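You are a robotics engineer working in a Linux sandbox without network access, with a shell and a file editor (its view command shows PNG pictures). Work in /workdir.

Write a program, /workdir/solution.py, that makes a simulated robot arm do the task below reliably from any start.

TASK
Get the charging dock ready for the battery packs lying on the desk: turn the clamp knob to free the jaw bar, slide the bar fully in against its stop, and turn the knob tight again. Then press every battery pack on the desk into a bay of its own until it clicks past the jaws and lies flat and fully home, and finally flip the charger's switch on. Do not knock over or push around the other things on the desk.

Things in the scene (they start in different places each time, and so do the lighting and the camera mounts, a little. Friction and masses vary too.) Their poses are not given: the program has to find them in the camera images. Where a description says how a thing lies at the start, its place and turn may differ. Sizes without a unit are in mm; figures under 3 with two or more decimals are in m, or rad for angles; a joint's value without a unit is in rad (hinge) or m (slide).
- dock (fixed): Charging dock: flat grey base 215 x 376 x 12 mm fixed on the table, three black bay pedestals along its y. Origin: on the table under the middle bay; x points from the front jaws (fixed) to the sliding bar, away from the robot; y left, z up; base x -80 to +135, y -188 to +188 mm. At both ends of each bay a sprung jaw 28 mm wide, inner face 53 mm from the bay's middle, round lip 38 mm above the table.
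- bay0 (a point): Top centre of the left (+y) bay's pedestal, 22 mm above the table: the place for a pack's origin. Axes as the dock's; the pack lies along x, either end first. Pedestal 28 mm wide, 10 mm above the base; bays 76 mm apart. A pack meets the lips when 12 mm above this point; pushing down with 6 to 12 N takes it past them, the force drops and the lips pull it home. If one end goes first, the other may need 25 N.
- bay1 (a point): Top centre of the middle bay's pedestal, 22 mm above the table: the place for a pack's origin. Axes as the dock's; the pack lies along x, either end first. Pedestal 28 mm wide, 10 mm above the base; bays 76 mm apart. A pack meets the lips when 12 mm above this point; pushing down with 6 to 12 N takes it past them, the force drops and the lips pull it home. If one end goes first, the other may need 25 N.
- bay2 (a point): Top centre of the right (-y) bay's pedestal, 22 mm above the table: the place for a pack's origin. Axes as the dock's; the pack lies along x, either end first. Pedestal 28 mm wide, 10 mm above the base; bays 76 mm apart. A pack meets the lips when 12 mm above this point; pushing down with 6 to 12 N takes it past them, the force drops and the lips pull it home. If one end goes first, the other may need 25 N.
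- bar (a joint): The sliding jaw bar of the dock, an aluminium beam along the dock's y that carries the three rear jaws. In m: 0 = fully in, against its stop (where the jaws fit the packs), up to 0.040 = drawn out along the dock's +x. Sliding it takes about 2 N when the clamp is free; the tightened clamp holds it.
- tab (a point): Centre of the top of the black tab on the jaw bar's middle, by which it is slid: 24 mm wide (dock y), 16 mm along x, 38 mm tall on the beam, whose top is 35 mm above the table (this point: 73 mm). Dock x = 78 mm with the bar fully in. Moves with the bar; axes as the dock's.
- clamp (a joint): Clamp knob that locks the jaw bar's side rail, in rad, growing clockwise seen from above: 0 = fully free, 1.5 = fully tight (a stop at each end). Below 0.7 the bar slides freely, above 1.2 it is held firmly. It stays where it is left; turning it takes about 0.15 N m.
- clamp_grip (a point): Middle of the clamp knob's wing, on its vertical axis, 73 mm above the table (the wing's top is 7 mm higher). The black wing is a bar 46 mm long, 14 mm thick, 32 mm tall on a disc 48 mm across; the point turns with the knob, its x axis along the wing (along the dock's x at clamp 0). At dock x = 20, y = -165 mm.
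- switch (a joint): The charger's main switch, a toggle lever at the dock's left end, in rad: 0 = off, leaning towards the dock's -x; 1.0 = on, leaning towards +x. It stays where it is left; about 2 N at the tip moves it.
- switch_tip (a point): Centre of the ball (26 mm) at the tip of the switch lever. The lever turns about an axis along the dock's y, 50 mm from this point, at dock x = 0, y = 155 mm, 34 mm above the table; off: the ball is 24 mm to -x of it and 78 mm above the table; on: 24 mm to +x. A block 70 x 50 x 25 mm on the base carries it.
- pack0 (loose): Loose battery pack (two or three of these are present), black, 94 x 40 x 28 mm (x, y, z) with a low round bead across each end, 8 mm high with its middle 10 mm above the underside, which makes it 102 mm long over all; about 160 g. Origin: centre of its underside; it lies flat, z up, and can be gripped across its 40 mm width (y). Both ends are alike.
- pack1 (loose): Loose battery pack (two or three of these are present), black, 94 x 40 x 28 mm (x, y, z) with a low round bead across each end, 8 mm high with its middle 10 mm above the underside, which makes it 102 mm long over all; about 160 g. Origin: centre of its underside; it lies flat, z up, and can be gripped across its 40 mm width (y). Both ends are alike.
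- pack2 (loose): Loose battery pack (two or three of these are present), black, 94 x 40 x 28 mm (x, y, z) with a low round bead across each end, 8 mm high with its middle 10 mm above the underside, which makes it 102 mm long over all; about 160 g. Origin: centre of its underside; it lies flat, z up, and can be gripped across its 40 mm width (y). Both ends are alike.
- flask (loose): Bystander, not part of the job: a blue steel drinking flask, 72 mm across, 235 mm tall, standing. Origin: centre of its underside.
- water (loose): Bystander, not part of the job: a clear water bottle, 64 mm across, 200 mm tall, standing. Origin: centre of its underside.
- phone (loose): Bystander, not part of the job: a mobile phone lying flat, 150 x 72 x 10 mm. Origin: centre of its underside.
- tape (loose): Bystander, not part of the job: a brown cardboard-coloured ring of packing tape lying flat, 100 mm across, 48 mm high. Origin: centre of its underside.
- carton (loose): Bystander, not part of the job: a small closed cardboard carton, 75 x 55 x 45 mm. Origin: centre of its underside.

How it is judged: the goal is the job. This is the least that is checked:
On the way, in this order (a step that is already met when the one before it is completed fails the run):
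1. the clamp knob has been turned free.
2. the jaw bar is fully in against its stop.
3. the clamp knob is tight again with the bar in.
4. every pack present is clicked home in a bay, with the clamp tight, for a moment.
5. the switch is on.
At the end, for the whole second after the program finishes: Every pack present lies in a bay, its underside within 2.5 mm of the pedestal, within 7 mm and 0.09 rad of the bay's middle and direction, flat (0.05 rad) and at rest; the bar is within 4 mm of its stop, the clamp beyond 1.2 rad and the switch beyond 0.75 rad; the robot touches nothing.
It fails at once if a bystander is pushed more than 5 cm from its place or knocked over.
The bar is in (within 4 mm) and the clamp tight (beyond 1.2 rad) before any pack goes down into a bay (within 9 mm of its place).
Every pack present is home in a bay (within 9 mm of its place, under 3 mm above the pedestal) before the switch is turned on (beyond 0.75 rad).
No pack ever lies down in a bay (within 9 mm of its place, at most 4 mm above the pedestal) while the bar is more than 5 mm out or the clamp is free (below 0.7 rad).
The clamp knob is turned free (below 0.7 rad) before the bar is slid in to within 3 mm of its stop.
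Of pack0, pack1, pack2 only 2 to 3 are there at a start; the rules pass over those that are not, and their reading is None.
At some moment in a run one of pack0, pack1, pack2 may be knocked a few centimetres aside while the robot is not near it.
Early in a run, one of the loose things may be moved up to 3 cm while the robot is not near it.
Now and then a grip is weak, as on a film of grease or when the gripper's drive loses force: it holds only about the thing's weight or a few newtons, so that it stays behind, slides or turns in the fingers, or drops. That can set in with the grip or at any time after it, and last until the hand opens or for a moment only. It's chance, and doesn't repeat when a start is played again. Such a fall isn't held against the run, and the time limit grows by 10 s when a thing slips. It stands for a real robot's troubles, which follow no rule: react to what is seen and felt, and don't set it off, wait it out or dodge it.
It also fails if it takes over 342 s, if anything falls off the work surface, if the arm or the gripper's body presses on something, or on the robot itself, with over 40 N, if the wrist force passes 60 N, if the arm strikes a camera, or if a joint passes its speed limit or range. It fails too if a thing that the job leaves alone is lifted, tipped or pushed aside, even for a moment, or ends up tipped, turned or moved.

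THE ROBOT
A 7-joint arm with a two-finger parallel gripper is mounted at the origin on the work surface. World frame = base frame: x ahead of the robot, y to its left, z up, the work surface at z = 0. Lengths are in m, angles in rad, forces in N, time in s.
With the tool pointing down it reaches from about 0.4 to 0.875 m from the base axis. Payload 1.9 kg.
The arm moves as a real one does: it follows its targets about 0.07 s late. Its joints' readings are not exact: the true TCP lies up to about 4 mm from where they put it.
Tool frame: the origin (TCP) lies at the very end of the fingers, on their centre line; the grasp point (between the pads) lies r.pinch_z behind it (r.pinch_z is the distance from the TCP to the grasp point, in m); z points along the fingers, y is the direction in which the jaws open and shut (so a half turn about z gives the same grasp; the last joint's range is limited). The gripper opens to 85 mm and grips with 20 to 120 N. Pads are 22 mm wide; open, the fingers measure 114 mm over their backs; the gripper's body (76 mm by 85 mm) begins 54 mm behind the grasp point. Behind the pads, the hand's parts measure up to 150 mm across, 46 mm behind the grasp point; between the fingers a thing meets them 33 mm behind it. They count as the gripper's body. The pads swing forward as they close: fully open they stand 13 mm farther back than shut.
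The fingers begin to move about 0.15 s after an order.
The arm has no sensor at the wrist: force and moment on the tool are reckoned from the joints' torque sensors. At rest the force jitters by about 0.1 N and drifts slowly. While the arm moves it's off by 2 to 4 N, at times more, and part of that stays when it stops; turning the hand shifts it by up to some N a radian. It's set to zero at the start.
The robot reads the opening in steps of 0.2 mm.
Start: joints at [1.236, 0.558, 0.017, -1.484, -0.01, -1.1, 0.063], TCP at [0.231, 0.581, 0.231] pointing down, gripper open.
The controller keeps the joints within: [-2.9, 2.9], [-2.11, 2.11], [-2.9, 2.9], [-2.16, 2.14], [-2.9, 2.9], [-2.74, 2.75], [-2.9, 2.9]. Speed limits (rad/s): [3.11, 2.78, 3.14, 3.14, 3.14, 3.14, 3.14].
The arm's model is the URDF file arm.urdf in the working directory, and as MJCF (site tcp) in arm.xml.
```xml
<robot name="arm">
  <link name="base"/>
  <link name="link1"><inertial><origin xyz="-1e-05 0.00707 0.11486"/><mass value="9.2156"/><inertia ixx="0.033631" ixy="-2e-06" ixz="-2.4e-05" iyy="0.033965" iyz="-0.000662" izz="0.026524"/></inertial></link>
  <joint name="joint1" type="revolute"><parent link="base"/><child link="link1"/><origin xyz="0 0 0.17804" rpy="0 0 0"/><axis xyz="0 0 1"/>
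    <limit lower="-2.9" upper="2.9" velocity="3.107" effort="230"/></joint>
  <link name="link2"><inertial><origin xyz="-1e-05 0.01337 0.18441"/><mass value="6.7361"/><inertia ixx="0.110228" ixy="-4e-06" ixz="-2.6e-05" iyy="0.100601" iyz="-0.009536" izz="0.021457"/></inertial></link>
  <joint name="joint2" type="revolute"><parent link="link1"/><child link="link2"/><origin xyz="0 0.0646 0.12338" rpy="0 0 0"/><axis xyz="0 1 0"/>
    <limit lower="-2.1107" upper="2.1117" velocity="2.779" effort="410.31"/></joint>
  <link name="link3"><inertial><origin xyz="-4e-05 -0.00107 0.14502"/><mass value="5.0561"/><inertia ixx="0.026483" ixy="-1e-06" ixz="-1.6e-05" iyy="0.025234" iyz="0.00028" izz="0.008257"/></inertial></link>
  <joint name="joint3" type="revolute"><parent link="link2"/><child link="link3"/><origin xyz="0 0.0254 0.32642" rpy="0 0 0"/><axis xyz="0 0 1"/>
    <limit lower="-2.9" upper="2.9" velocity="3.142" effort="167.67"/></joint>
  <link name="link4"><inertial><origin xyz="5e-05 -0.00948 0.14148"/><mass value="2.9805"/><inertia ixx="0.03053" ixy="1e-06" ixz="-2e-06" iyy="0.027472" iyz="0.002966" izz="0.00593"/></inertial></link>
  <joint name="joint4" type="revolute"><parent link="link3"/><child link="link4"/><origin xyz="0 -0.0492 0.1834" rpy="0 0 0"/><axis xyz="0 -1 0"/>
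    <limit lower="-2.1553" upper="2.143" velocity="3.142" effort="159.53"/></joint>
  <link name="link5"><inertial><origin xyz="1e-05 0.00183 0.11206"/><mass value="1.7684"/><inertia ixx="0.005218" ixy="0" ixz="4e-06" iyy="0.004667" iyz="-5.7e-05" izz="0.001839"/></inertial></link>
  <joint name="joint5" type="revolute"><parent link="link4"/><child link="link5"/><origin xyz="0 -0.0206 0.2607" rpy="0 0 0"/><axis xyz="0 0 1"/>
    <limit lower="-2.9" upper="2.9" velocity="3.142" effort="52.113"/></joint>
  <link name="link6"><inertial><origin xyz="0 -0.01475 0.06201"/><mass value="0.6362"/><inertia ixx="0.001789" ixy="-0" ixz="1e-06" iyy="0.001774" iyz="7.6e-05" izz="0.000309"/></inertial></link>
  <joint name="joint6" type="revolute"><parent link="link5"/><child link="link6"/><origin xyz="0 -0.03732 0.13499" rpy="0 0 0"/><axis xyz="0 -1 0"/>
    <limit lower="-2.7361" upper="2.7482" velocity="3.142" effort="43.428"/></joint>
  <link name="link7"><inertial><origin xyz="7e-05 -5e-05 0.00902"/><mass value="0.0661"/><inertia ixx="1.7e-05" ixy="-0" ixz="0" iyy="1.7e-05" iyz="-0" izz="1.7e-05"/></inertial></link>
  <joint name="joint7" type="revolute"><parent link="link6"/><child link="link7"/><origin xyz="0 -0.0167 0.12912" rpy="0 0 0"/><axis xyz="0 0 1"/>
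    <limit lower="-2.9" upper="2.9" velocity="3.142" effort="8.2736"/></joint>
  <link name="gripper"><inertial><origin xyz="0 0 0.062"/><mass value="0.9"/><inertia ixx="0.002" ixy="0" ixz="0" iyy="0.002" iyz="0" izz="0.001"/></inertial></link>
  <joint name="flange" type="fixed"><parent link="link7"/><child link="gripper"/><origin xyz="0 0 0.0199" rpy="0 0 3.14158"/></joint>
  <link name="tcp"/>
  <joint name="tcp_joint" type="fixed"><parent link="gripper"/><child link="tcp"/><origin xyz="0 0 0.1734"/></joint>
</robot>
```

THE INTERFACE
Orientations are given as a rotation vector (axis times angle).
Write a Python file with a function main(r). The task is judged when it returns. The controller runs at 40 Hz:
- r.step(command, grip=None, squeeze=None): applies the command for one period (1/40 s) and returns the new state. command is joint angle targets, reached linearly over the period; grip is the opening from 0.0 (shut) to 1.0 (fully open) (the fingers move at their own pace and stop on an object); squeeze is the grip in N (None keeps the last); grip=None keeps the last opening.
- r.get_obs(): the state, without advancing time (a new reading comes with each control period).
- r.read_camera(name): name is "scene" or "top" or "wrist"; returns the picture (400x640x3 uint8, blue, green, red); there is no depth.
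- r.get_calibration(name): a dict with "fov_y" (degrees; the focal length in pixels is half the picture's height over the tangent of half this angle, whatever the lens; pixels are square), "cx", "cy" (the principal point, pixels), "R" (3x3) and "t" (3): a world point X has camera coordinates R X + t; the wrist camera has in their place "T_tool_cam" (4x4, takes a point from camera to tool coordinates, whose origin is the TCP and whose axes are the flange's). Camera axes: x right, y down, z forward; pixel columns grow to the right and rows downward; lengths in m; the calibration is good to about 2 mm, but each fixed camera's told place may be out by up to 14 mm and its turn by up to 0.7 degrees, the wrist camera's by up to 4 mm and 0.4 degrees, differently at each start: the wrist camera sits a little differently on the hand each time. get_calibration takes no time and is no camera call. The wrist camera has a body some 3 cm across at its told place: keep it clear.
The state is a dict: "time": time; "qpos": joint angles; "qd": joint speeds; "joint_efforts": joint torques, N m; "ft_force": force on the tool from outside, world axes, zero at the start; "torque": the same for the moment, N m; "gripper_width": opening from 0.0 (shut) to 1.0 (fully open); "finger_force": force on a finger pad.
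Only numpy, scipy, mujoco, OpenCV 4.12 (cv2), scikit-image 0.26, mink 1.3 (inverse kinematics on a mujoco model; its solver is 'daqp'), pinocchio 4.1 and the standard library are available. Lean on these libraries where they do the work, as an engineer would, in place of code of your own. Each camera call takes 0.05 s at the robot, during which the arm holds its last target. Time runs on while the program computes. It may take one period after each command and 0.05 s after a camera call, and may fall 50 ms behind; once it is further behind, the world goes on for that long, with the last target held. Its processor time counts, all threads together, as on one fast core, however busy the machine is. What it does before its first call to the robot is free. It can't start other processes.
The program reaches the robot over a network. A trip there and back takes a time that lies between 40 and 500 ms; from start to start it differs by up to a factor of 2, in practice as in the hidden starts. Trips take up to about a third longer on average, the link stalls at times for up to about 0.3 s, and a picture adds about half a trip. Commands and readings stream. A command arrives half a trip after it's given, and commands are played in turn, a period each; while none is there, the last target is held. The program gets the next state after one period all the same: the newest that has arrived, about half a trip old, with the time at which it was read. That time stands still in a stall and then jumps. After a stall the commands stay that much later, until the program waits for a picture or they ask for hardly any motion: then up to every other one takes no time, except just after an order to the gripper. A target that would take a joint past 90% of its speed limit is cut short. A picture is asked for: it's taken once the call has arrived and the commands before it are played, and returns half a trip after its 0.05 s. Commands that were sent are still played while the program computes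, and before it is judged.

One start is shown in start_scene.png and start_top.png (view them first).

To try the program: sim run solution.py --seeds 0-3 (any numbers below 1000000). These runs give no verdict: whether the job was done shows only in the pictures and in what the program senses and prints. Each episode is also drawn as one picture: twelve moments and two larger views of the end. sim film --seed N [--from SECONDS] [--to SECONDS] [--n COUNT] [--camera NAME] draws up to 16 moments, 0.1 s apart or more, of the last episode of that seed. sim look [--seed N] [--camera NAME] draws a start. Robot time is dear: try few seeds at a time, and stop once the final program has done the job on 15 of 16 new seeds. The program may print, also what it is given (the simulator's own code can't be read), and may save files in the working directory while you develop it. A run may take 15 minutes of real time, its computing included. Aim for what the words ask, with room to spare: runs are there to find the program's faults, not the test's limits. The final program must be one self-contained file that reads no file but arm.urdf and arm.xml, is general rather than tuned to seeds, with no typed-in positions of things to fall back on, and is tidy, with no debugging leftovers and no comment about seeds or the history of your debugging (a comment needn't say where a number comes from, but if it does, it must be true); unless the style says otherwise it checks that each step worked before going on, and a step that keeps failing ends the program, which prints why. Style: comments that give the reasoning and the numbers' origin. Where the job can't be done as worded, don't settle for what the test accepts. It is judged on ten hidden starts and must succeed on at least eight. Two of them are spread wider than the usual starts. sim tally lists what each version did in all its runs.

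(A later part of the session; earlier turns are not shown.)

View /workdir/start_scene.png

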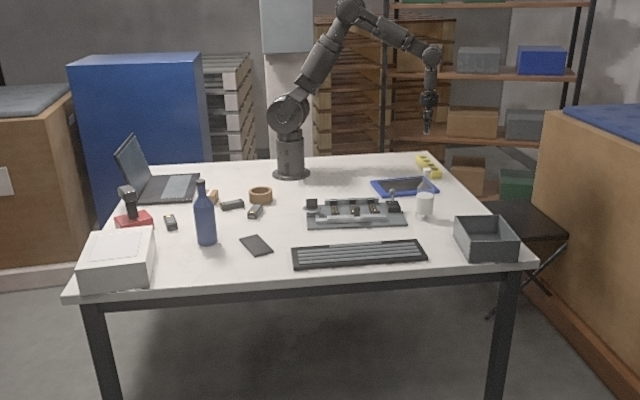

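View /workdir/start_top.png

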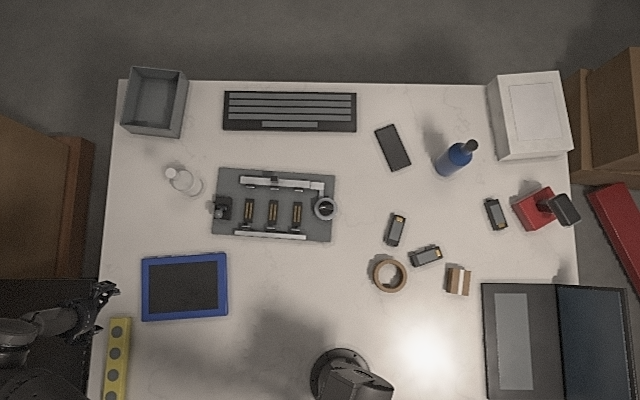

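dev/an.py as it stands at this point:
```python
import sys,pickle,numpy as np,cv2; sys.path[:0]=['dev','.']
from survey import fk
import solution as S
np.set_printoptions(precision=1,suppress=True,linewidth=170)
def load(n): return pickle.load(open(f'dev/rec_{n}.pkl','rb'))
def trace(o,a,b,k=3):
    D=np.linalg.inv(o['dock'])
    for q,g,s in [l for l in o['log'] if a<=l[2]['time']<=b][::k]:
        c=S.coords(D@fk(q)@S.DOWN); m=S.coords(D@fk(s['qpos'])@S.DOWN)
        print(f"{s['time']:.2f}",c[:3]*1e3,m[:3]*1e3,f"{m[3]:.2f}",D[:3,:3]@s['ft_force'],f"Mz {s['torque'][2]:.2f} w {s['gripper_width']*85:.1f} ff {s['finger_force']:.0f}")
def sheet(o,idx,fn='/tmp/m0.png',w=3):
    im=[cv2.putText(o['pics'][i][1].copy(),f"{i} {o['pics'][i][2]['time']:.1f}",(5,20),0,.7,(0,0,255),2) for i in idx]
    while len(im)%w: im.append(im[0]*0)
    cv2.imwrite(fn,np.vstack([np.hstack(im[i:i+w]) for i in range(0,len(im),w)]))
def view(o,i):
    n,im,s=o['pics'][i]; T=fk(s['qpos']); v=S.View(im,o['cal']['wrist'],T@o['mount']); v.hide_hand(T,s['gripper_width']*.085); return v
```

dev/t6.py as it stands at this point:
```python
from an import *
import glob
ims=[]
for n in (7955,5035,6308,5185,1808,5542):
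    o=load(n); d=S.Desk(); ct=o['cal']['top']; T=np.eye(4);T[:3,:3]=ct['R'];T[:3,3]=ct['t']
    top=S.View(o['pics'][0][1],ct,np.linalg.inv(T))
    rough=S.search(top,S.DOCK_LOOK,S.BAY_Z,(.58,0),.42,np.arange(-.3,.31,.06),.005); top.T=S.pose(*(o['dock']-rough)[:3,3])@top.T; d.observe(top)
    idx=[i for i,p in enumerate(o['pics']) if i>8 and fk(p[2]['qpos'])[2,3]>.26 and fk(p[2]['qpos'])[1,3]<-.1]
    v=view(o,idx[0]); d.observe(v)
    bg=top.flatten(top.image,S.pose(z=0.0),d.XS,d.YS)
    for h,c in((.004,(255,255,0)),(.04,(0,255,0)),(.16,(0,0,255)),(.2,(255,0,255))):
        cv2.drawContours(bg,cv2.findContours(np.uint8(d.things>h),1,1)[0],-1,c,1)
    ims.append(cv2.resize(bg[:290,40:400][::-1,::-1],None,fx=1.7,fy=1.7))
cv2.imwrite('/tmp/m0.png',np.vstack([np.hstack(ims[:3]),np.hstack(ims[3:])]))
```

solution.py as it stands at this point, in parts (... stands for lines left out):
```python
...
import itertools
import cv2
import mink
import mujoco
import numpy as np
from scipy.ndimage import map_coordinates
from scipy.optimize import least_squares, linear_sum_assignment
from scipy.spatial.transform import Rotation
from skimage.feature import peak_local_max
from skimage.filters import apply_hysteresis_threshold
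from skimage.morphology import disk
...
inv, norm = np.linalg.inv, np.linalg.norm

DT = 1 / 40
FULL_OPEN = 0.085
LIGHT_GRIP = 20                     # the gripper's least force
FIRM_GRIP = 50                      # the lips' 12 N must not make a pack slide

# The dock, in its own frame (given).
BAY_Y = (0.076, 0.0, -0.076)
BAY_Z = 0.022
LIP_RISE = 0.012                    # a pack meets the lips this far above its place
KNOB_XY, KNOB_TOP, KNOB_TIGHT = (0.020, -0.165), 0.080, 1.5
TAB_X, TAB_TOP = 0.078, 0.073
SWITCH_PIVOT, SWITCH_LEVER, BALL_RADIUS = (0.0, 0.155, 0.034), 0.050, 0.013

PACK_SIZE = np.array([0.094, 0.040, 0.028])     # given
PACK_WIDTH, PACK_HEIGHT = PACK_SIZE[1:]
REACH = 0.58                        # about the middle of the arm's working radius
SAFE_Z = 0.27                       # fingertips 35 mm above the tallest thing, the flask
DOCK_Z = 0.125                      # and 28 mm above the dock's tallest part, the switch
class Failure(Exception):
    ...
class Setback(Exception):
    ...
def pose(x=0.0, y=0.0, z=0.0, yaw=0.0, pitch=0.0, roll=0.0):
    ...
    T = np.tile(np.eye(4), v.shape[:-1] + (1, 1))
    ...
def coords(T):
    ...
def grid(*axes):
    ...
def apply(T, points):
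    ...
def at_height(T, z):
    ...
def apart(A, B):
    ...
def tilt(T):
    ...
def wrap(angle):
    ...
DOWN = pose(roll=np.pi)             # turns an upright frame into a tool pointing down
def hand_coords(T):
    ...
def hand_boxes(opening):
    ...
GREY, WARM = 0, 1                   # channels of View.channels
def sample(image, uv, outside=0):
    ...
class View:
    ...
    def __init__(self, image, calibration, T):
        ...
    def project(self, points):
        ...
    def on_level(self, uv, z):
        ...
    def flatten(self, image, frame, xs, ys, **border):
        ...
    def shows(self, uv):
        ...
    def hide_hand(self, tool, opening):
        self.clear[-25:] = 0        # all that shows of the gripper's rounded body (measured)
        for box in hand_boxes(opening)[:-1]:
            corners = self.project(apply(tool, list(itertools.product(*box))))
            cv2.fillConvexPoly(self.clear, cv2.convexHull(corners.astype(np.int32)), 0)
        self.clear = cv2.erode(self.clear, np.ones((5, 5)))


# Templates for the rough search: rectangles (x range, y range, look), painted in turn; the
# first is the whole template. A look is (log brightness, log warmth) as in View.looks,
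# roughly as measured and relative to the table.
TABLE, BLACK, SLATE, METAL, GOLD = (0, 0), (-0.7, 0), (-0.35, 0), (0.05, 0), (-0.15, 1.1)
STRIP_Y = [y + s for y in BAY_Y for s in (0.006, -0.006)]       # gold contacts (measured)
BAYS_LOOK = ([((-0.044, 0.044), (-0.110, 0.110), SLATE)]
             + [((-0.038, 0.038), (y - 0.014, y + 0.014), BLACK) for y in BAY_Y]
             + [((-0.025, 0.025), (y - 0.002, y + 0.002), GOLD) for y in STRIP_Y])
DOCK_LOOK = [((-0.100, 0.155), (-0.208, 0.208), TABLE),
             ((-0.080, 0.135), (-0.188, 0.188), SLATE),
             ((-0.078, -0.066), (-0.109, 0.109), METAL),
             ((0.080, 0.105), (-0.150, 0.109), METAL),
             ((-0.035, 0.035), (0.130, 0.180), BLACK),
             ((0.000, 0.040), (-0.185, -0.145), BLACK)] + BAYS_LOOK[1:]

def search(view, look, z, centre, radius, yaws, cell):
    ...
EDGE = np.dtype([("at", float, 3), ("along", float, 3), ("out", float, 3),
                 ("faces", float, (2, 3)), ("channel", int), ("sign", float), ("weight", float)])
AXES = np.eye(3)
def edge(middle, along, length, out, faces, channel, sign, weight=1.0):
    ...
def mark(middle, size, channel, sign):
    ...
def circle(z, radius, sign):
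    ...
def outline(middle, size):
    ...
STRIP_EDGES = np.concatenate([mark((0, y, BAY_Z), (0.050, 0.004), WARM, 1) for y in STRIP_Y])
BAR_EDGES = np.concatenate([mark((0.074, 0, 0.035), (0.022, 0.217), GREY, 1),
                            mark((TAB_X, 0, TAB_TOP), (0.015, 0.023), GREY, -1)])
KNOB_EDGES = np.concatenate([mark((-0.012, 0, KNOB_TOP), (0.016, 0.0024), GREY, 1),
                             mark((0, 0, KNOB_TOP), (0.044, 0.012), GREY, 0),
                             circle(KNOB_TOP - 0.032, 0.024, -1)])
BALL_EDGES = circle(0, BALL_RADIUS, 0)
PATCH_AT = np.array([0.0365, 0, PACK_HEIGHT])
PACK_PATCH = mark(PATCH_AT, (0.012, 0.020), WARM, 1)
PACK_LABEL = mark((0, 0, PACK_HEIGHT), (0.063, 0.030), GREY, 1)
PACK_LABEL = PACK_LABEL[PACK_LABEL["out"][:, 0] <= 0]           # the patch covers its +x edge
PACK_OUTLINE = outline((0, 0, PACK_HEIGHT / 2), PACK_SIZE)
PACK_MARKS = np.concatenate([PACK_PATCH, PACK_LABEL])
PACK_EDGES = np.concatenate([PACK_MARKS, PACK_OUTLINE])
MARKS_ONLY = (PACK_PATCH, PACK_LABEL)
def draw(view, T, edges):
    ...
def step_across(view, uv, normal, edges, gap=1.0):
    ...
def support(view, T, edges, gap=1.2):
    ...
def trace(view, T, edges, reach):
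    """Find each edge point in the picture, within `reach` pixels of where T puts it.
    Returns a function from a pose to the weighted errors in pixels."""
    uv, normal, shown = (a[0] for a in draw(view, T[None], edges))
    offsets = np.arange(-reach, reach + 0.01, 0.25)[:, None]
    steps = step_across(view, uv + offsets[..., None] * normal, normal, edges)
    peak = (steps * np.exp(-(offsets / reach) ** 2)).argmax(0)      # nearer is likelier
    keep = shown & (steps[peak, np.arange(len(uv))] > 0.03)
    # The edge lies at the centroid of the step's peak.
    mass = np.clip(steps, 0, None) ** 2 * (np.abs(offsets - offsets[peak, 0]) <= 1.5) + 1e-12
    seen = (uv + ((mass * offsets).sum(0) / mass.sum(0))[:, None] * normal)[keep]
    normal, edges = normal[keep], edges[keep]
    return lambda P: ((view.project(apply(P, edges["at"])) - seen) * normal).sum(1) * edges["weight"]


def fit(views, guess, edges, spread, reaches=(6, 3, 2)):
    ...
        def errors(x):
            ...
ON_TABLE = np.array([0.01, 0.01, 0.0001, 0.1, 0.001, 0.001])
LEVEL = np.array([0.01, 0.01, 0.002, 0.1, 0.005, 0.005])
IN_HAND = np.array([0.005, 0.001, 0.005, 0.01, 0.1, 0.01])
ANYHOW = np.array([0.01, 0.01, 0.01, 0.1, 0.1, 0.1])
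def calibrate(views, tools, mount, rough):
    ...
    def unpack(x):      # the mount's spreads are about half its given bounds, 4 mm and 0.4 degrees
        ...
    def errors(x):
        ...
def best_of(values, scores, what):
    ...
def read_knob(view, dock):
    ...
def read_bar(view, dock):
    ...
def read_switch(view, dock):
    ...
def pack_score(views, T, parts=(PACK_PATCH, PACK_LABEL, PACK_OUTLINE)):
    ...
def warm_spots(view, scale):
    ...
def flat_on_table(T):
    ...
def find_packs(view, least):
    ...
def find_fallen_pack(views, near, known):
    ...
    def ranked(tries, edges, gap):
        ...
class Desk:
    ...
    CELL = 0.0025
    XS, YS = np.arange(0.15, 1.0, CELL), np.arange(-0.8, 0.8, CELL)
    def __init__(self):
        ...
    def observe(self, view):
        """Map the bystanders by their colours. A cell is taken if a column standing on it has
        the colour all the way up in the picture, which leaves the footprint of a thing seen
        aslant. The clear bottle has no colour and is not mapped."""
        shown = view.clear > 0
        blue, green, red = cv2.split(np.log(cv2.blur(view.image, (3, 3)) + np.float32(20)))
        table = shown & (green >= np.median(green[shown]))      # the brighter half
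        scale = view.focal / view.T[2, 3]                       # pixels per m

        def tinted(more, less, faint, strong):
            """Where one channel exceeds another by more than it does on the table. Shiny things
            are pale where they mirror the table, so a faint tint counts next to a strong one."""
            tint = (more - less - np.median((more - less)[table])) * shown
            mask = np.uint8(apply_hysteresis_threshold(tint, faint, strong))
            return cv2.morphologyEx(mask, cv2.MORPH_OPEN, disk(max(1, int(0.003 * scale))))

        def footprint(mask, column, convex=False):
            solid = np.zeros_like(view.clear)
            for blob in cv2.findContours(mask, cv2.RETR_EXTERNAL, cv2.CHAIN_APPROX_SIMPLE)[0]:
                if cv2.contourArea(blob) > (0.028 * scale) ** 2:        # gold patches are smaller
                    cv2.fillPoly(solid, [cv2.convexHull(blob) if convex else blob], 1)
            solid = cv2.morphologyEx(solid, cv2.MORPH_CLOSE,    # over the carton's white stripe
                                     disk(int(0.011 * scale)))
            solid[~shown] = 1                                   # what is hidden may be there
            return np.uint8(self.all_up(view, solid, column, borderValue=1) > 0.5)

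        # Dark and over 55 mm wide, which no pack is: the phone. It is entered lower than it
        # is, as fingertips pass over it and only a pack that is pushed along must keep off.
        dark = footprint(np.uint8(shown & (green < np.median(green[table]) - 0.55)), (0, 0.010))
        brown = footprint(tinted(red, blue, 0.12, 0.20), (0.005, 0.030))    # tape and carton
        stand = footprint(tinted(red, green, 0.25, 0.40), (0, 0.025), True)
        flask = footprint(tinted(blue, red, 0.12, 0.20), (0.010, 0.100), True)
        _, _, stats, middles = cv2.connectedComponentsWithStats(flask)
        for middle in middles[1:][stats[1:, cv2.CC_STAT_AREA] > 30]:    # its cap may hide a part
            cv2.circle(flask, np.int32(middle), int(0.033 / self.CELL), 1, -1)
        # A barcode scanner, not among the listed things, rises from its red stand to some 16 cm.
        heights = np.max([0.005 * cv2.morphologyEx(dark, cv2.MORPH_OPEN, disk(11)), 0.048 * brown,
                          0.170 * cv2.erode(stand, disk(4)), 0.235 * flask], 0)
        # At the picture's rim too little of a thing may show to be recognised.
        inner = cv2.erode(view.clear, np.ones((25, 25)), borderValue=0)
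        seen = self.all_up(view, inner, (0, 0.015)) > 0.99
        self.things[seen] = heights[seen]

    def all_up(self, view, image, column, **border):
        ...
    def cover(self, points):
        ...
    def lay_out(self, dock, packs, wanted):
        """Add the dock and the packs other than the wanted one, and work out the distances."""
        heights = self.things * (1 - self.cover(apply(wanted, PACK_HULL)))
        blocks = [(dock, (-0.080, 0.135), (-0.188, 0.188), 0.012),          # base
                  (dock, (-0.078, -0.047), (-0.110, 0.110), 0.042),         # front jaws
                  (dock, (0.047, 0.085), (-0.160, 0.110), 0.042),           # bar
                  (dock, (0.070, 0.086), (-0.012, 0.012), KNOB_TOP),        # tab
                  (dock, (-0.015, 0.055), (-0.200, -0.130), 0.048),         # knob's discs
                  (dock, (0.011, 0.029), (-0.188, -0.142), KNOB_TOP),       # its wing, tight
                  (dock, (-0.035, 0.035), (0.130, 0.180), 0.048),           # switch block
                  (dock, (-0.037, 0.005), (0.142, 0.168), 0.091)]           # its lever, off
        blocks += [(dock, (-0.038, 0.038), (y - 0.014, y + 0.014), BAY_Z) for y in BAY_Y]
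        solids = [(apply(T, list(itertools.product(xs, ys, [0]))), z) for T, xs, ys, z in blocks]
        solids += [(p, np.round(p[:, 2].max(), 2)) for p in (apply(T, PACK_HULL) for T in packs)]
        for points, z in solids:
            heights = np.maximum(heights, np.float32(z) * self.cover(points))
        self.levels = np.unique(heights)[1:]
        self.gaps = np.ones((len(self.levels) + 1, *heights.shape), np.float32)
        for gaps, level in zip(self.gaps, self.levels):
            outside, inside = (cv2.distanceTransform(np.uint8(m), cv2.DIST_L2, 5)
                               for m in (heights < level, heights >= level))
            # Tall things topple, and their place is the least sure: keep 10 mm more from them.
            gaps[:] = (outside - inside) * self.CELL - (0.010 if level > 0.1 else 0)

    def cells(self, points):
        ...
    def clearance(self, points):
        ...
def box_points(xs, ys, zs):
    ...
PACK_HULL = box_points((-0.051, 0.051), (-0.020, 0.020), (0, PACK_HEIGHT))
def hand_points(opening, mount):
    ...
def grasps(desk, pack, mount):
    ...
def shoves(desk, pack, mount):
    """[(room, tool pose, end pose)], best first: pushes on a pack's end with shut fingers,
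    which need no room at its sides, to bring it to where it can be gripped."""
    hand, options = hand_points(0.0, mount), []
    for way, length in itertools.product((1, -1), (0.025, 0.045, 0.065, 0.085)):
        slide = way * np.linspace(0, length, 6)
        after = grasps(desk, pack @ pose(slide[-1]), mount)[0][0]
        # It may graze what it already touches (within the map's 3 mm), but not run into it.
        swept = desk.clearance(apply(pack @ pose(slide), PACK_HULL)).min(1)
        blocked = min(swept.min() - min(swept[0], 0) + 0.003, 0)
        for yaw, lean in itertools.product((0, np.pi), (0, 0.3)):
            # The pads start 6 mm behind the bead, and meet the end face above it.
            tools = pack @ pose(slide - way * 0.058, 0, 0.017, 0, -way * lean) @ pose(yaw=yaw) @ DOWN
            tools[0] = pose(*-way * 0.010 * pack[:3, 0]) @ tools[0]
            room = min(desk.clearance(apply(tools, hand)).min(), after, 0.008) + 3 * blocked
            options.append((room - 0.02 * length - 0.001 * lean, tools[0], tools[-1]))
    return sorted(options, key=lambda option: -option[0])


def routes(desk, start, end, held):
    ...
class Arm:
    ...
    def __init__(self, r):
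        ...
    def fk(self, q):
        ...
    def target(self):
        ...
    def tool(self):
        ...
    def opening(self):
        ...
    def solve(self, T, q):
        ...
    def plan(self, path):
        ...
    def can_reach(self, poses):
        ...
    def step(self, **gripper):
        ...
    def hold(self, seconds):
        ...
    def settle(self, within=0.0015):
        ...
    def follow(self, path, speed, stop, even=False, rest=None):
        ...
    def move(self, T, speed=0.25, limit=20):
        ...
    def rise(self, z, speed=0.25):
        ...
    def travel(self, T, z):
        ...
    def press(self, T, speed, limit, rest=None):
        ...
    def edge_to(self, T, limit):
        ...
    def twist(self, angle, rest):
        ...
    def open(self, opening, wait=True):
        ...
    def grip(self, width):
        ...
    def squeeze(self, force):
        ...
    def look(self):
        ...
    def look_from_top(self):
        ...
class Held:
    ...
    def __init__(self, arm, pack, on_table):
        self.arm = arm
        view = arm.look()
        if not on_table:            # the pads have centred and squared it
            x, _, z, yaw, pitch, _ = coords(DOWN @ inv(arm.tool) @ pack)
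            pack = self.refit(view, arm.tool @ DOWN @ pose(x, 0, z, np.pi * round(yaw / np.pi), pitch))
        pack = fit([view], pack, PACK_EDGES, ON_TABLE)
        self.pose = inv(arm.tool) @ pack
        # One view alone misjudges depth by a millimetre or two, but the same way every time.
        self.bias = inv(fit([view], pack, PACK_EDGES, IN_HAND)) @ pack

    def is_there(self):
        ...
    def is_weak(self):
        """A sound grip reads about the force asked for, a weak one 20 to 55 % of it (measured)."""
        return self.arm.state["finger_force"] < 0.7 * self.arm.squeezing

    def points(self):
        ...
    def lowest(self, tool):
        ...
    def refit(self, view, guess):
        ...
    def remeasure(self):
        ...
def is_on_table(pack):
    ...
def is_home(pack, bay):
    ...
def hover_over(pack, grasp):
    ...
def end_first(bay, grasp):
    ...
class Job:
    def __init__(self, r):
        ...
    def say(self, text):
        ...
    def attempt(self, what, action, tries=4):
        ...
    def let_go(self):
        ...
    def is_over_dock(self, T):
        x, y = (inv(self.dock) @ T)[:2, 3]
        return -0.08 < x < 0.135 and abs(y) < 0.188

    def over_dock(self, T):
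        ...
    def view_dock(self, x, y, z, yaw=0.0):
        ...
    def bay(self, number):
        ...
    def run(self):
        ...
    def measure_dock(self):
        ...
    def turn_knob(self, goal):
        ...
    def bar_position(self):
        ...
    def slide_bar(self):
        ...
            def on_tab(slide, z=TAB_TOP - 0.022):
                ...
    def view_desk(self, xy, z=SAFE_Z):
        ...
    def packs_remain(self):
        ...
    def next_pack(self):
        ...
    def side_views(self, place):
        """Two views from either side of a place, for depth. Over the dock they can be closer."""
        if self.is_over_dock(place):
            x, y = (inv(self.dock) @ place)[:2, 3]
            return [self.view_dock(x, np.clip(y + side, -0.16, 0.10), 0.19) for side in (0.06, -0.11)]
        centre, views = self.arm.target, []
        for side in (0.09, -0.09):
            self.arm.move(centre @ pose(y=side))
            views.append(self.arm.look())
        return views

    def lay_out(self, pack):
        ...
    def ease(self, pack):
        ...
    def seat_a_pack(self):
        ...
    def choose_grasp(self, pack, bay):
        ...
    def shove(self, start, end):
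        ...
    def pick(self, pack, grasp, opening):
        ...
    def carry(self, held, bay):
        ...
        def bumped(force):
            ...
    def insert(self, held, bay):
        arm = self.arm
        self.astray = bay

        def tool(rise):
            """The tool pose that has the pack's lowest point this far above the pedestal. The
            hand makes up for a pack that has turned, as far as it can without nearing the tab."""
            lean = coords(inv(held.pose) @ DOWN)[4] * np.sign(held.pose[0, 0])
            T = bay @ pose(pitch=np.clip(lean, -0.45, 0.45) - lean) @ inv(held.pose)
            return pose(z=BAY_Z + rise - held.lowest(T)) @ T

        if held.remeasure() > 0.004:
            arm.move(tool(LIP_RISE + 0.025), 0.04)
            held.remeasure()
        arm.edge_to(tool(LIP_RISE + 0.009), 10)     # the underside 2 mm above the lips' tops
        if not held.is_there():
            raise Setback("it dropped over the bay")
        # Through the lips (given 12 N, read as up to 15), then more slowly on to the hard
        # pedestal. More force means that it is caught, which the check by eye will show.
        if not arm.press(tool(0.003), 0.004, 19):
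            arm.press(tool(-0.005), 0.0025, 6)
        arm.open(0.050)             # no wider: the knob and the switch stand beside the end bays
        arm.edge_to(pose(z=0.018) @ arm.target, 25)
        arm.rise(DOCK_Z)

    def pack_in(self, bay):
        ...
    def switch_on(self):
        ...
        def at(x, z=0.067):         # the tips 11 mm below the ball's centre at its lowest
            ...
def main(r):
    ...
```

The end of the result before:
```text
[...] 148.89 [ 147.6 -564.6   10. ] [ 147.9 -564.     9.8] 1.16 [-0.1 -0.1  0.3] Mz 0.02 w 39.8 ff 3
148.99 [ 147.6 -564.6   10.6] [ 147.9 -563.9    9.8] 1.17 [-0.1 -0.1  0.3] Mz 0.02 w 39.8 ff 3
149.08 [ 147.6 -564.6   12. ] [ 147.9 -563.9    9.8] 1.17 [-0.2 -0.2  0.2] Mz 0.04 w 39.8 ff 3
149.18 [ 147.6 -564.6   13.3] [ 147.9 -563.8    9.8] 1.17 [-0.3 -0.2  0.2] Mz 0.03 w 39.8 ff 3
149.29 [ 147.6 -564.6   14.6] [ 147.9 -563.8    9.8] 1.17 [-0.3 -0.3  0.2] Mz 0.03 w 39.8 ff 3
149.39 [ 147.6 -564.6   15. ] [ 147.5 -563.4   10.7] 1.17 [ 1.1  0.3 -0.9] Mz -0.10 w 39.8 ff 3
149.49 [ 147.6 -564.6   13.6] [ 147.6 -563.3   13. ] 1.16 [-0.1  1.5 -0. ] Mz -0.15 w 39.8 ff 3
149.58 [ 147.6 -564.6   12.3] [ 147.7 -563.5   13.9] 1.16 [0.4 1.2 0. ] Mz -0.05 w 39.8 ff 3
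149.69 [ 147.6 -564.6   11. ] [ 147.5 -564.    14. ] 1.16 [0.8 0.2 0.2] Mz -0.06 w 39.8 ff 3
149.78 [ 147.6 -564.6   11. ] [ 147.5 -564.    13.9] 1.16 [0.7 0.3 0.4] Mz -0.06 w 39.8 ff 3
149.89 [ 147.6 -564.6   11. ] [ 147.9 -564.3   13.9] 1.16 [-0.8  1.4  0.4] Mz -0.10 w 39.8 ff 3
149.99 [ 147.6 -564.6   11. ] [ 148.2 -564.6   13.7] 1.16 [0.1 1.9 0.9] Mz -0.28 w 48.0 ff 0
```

```bash
cd /workdir; cat > dev/t9.py <<'E'
from an import *
import glob
for f in sorted(glob.glob('dev/rec_*.pkl')):
    o=load(f[8:-4]); rows=[]
    for i,p in enumerate(o['pics']):
        P=fk(p[2]['qpos'])[:3,3]
        if i==0 or (i>8 and P[2]>.26 and P[1]<-.1 and p[2]['gripper_width']>.9):
            if i==0:
                ct=o['cal']['top']; T=np.eye(4);T[:3,:3]=ct['R'];T[:3,3]=ct['t']; v=S.View(p[1],ct,np.linalg.inv(T))
            else: v=view(o,i)
            sh=v.clear>0; b,g,r=cv2.split(np.log(cv2.blur(v.image,(3,3))+np.float32(20))); tb=sh&(g>=np.median(g[sh])); t=(b-r-np.median((b-r)[tb]))*sh
            def m(T,xs,ys,z): return cv2.fillConvexPoly(np.zeros(t.shape,np.uint8),cv2.convexHull(np.int32(v.project(S.apply(T,[(x,y,z) for x in xs for y in ys])))),1)>0
            dk=m(o['dock'],(-.08,.135),(-.188,.188),.012); lab=np.zeros_like(dk)
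            for T in S.find_packs(v,.62): lab|=m(T,(-.03,.03),(-.015,.015),.028)
            near=m(np.eye(4),(.55,.85),(-.55,-.25),0)
            rows.append(' '.join('%.2f'%(t[k].max() if k.any() else 0) for k in (dk,lab,near)))
    print(f,' | '.join(rows[:6]))
E
python dev/t9.py
```

```text
dev/rec_1808.pkl 0.04 0.02 0.21 | 0.09 0.03 0.03 | 0.09 0.03 0.03 | 0.07 0.03 0.03 | 0.08 0.03 0.03 | 0.07 0.03 0.17
dev/rec_2921.pkl 0.07 0.05 0.54 | 0.08 0.04 0.04 | 0.08 0.05 0.52 | 0.09 0.05 0.46 | 0.10 0.05 0.46 | 0.06 0.05 0.55
dev/rec_5035.pkl 0.07 0.05 0.54 | 0.09 0.04 0.03 | 0.08 0.05 0.51 | 0.09 0.05 0.51 | 0.09 0.05 0.47 | 0.08 0.05 0.35
dev/rec_5185.pkl 0.06 0.05 0.37 | 0.09 0.06 0.01 | 0.08 0.05 0.00 | 0.08 0.05 0.00 | 0.08 0.05 0.07 | 0.08 0.05 0.00
dev/rec_5312.pkl 0.07 0.06 0.58 | 0.10 0.05 0.36 | 0.09 0.05 0.37 | 0.11 0.05 0.52 | 0.12 0.05 0.23
dev/rec_5542.pkl 0.09 0.07 0.60 | 0.12 0.07 0.55 | 0.11 0.07 0.54 | 0.11 0.07 0.54 | 0.11 0.07 0.56
dev/rec_5970.pkl 0.06 0.05 0.62 | 0.12 0.05 0.62 | 0.08 0.05 0.04 | 0.11 0.00 0.05 | 0.09 0.00 0.53
dev/rec_6308.pkl 0.07 0.06 0.50 | 0.09 0.06 0.01 | 0.10 0.06 0.01 | 0.09 0.06 0.01 | 0.09 0.06 0.01 | 0.09 0.06 0.50
dev/rec_6551.pkl 0.11 0.09 0.59 | 0.12 0.09 0.01 | 0.12 0.09 0.09 | 0.12 0.08 0.58
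dev/rec_7105.pkl 0.07 0.07 0.57 | 0.10 0.06 0.04 | 0.10 0.06 0.51 | 0.10 0.06 0.29
dev/rec_7955.pkl 0.10 0.09 0.67 | 0.13 0.09 0.63 | 0.10 0.08 0.60 | 0.11 0.08 0.32
```

```bash
cd /workdir; cat > dev/t6.py <<'E'
from an import *
import glob
ims=[]
for n,k in ((7955,1),(7955,3),(7105,2),(6551,2),(2921,3),(1808,9)):
    o=load(n); d=S.Desk(); ct=o['cal']['top']; T=np.eye(4);T[:3,:3]=ct['R'];T[:3,3]=ct['t']
    top=S.View(o['pics'][0][1],ct,np.linalg.inv(T))
    rough=S.search(top,S.DOCK_LOOK,S.BAY_Z,(.58,0),.42,np.arange(-.3,.31,.06),.005); top.T=S.pose(*(o['dock']-rough)[:3,3])@top.T; d.observe(top)
    idx=[i for i,p in enumerate(o['pics']) if i>8 and fk(p[2]['qpos'])[2,3]>.26 and fk(p[2]['qpos'])[1,3]<-.1 and p[2]['gripper_width']>.9]
    for i in idx[:k]: d.observe(view(o,i))
    bg=top.flatten(top.image,S.pose(z=0.0),d.XS,d.YS)
    for h,c in((.004,(255,255,0)),(.04,(0,255,0)),(.16,(0,0,255)),(.2,(255,0,255))):
        cv2.drawContours(bg,cv2.findContours(np.uint8(d.things>h),1,1)[0],-1,c,1)
    ims.append(cv2.resize(bg[:290,40:460][::-1,::-1],None,fx=1.5,fy=1.5))
cv2.imwrite('/tmp/m0.png',np.vstack([np.hstack(ims[:3]),np.hstack(ims[3:])]))
E
python dev/t6.py
```

View /tmp/m0.png

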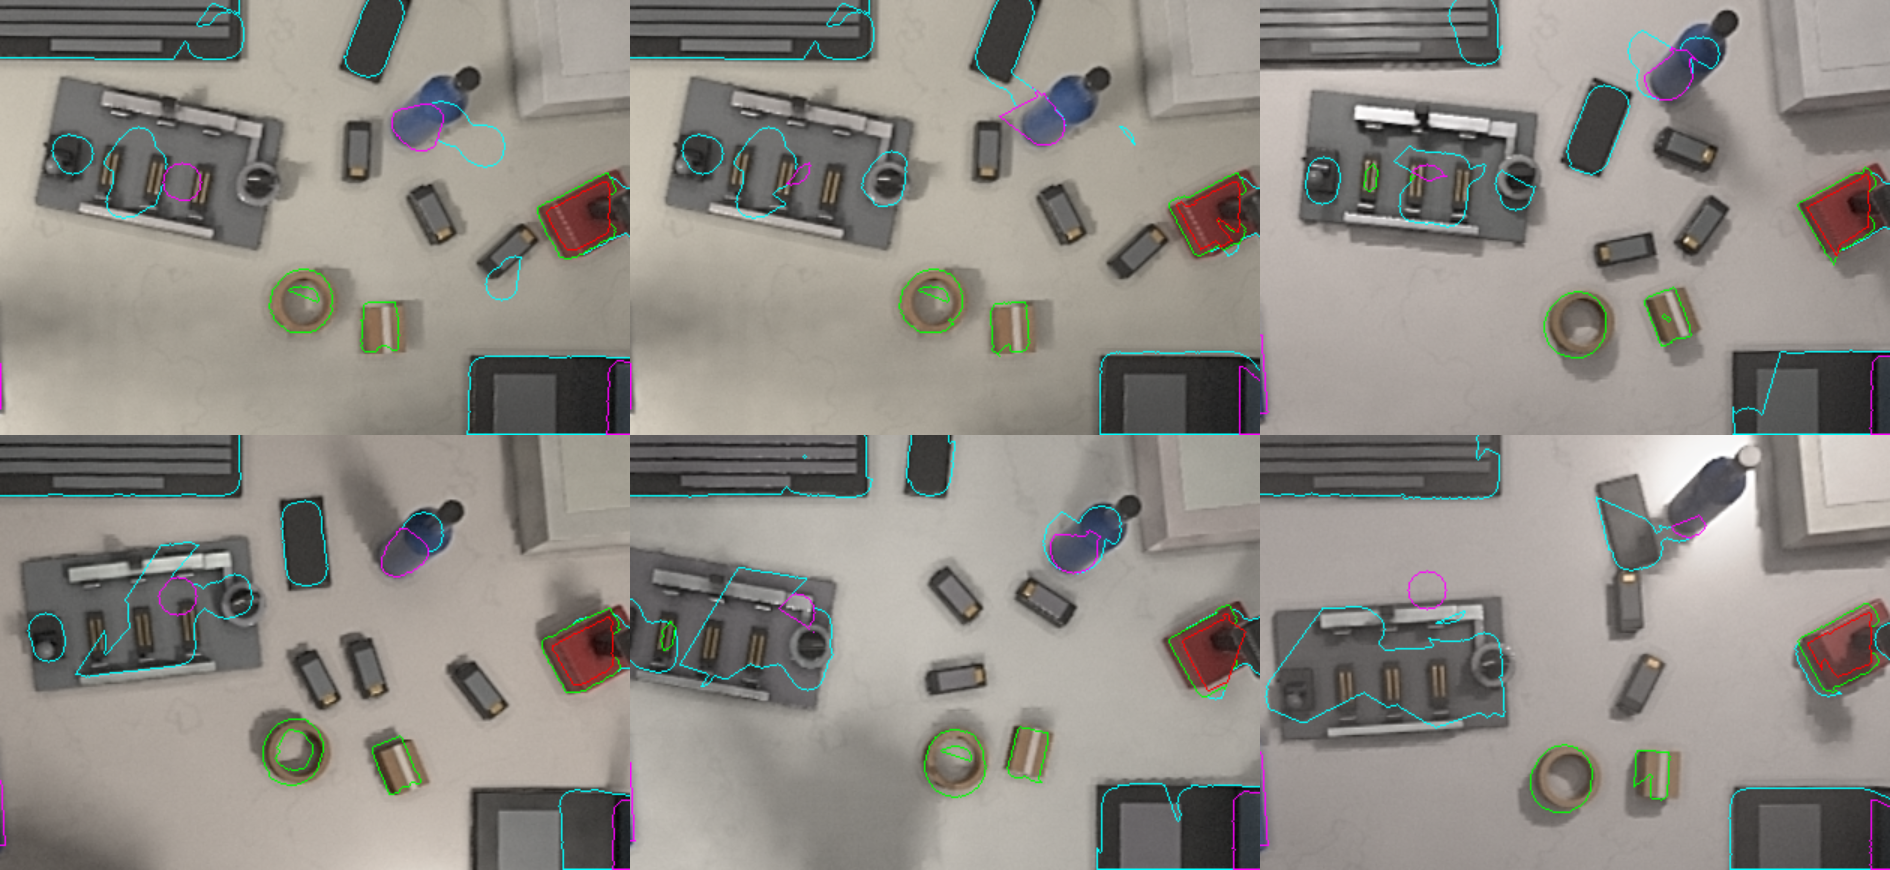

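```bash
cd /workdir; python - <<'E'
exec(open('dev/ed.py').read())
blk='''        # At the picture's rim too little of a thing may show to be recognised.
        inner = cv2.erode(view.clear, np.ones((25, 25)), borderValue=0)
        seen = self.all_up(view, inner, (0, 0.015)) > 0.99
'''
rep(blk,'')
rep('''# pixels per m

        def tinted''','''# pixels per m
'''+blk+'''
        def tinted''')
rep("connectedComponentsWithStats(flask)","connectedComponentsWithStats(flask * seen)")
rep('''        heights = self.things * (1 - self.cover(apply(wanted, PACK_HULL)))
        blocks = [(dock, (-0.080, 0.135), (-0.188, 0.188), 0.012),          # base''','''        heights = self.things * (1 - self.cover(apply(wanted, PACK_HULL)))
        heights *= 1 - self.cover(apply(dock, box_points(*DOCK_BASE, [0])))
        blocks = [(dock, *DOCK_BASE, 0.012),''')
rep("BAY_Y = (0.076","DOCK_BASE = ((-0.080, 0.135), (-0.188, 0.188))\nBAY_Y = (0.076")
rep("((-0.080, 0.135), (-0.188, 0.188), SLATE)","(*DOCK_BASE, SLATE)")
rep('''        x, y = (inv(self.dock) @ T)[:2, 3]
        return -0.08 < x < 0.135 and abs(y) < 0.188''','''        return all(low < c < high for c, (low, high) in zip((inv(self.dock) @ T)[:2, 3], DOCK_BASE))''')
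rep('''        if held.remeasure() > 0.004:
            arm.move(tool(LIP_RISE + 0.025), 0.04)
''','''        # If it has slid, or came in high, bring it close and look once more.
        if held.remeasure() > 0.004 or held.lowest(arm.target) > 0.08:
            arm.move(tool(LIP_RISE + 0.025), 0.08)
''')
rep('''    return lambda P: ((view.project(apply(P, edges["at"])) - seen) * normal).sum(1) * edges["weight"]''','''    return lambda P: ((view.project(apply(P, points)) - seen) * normal).sum(1)''')
rep('''    normal, edges = normal[keep], edges[keep]''','''    points, normal = edges["at"][keep], (normal * edges["weight"][:, None])[keep]''')
between("            # The pads start 6 mm behind","            room = min(desk","""            # The pads (half width 11 mm) meet the end face above the bead, from 10 mm off it.
            along = slide - way * (PACK_SIZE[0] / 2 + 0.011 + 0.010 * (slide == 0))
            tools = pack @ pose(along, 0, 0.017, 0, -way * lean) @ pose(yaw=yaw) @ DOWN
""")
rep('''            pack = self.refit(view, arm.tool @ DOWN @ pose(x, 0, z, np.pi * round(yaw / np.pi), pitch))''','''            squared = pose(x, 0, z, np.pi * round(yaw / np.pi), pitch)
            pack = self.refit(view, arm.tool @ DOWN @ squared)''')
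rep('''            return [self.view_dock(x, np.clip(y + side, -0.16, 0.10), 0.19) for side in (0.06, -0.11)]''','''            sides = np.clip((y + 0.06, y - 0.11), -0.16, 0.10)
            return [self.view_dock(x, side, 0.19) for side in sides]''')
rep("# A barcode scanner, not among the listed things, rises from its red stand to some 16 cm.","# A barcode scanner, not among the listed things, rises from the red stand; its height\n        # is an estimate.")
rep("a weak one 20 to 55 % of it","a weak one 15 to 55 % of it")
save()
E
python dev/t6.py; cp solution.py dev/v1.py; time sim run solution.py --seeds 1001-1004
```

View /tmp/m0.png

```text
seed 1001: ran (157.14 s, 2.39 s of it while the program computed)
  peaks (forces smoothed over 0.04 s; joint_speed as a share of its limit): {'wrist_N': 23.86, 'joint_speed': 0.58}
  printed:
      12.8 s  dock at [0.569 0.229], turned 0.14 rad
      22.9 s  clamp at 0.08 rad
      33.5 s  bar at 0.2 mm
      43.5 s  clamp at 1.47 rad
      46.9 s  pack at [ 0.386 -0.236  0.   ], 35 mm of room for the hand
      75.0 s  pack home in bay 0
      78.7 s  pack at [ 0.51  -0.259  0.   ], 82 mm of room for the hand
     107.3 s  pack home in bay 1
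     111.2 s  pack at [ 0.516 -0.437  0.   ], 54 mm of room for the hand
     142.6 s  pack home in bay 2
     154.9 s  switch at 1.01 rad
     155.8 s  done
seed 1002: ran (208.82 s, 4.03 s of it while the program computed)
  peaks (forces smoothed over 0.04 s; joint_speed as a share of its limit): {'wrist_N': 38.33, 'joint_speed': 0.58}
  printed:
      12.9 s  dock at [0.553 0.176], turned -0.05 rad
      23.2 s  clamp at 0.14 rad
      30.6 s  sliding the bar in: the bar is 22.8 mm out
      42.9 s  bar at 0.2 mm
      52.8 s  clamp at 1.53 rad
      56.1 s  pack at [ 0.615 -0.09   0.   ], 19 mm of room for the hand
      87.0 s  pack home in bay 1
      90.7 s  pack at [ 0.387 -0.321  0.   ], 11 mm of room for the hand
     111.4 s  seating a pack: it is not held firmly, so it was put back
     120.1 s  pack at [ 0.385 -0.318  0.   ], 10 mm of room for the hand
     150.8 s  seating a pack: it is not home
     156.5 s  pack at [0.548 0.101 0.025], 10 mm of room for the hand
     182.5 s  pack home in bay 2
     206.6 s  switch at 0.99 rad
     207.4 s  done
seed 1003: ran (143.66 s, 2.54 s of it while the program computed)
  peaks (forces smoothed over 0.04 s; joint_speed as a share of its limit): {'wrist_N': 37.66, 'joint_speed': 0.58}
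  printed:
      13.1 s  dock at [0.539 0.144], turned 0.06 rad
      23.2 s  clamp at 0.06 rad
      30.7 s  sliding the bar in: the bar is 29.1 mm out
      43.4 s  bar at 0.1 mm
      53.2 s  clamp at 1.47 rad
      56.5 s  pack at [ 0.454 -0.197  0.   ], 32 mm of room for the hand
      85.8 s  pack home in bay 1
      88.8 s  pack at [ 0.546 -0.283  0.   ], 32 mm of room for the hand
     117.6 s  pack home in bay 2
     141.4 s  switch at 0.99 rad
     142.3 s  done
seed 1004: ran (136.59 s, 2.39 s of it while the program computed)
  peaks (forces smoothed over 0.04 s; joint_speed as a share of its limit): {'wrist_N': 19.89, 'joint_speed': 0.58}
  printed:
      12.9 s  dock at [0.497 0.242], turned -0.05 rad
      23.0 s  clamp at 0.14 rad
      38.4 s  bar at 0.3 mm
      47.7 s  clamp at 1.53 rad
      50.9 s  pack at [ 0.59  -0.164  0.   ], 98 mm of room for the hand
      79.5 s  pack home in bay 1
      82.8 s  pack at [ 0.414 -0.223  0.   ], 40 mm of room for the hand
     110.1 s  pack home in bay 2
     134.3 s  switch at 1.00 rad
     135.2 s  done
seed 1001 drawn, picture: /workdir/pics/film_22_1001.png
seed 1002 drawn, picture: /workdir/pics/film_22_1002.png
seed 1003 drawn, picture: /workdir/pics/film_22_1003.png
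seed 1004 drawn, picture: /workdir/pics/film_22_1004.png
4 run

real	6m12.553s
user	0m0.048s
sys	0m0.008s
```

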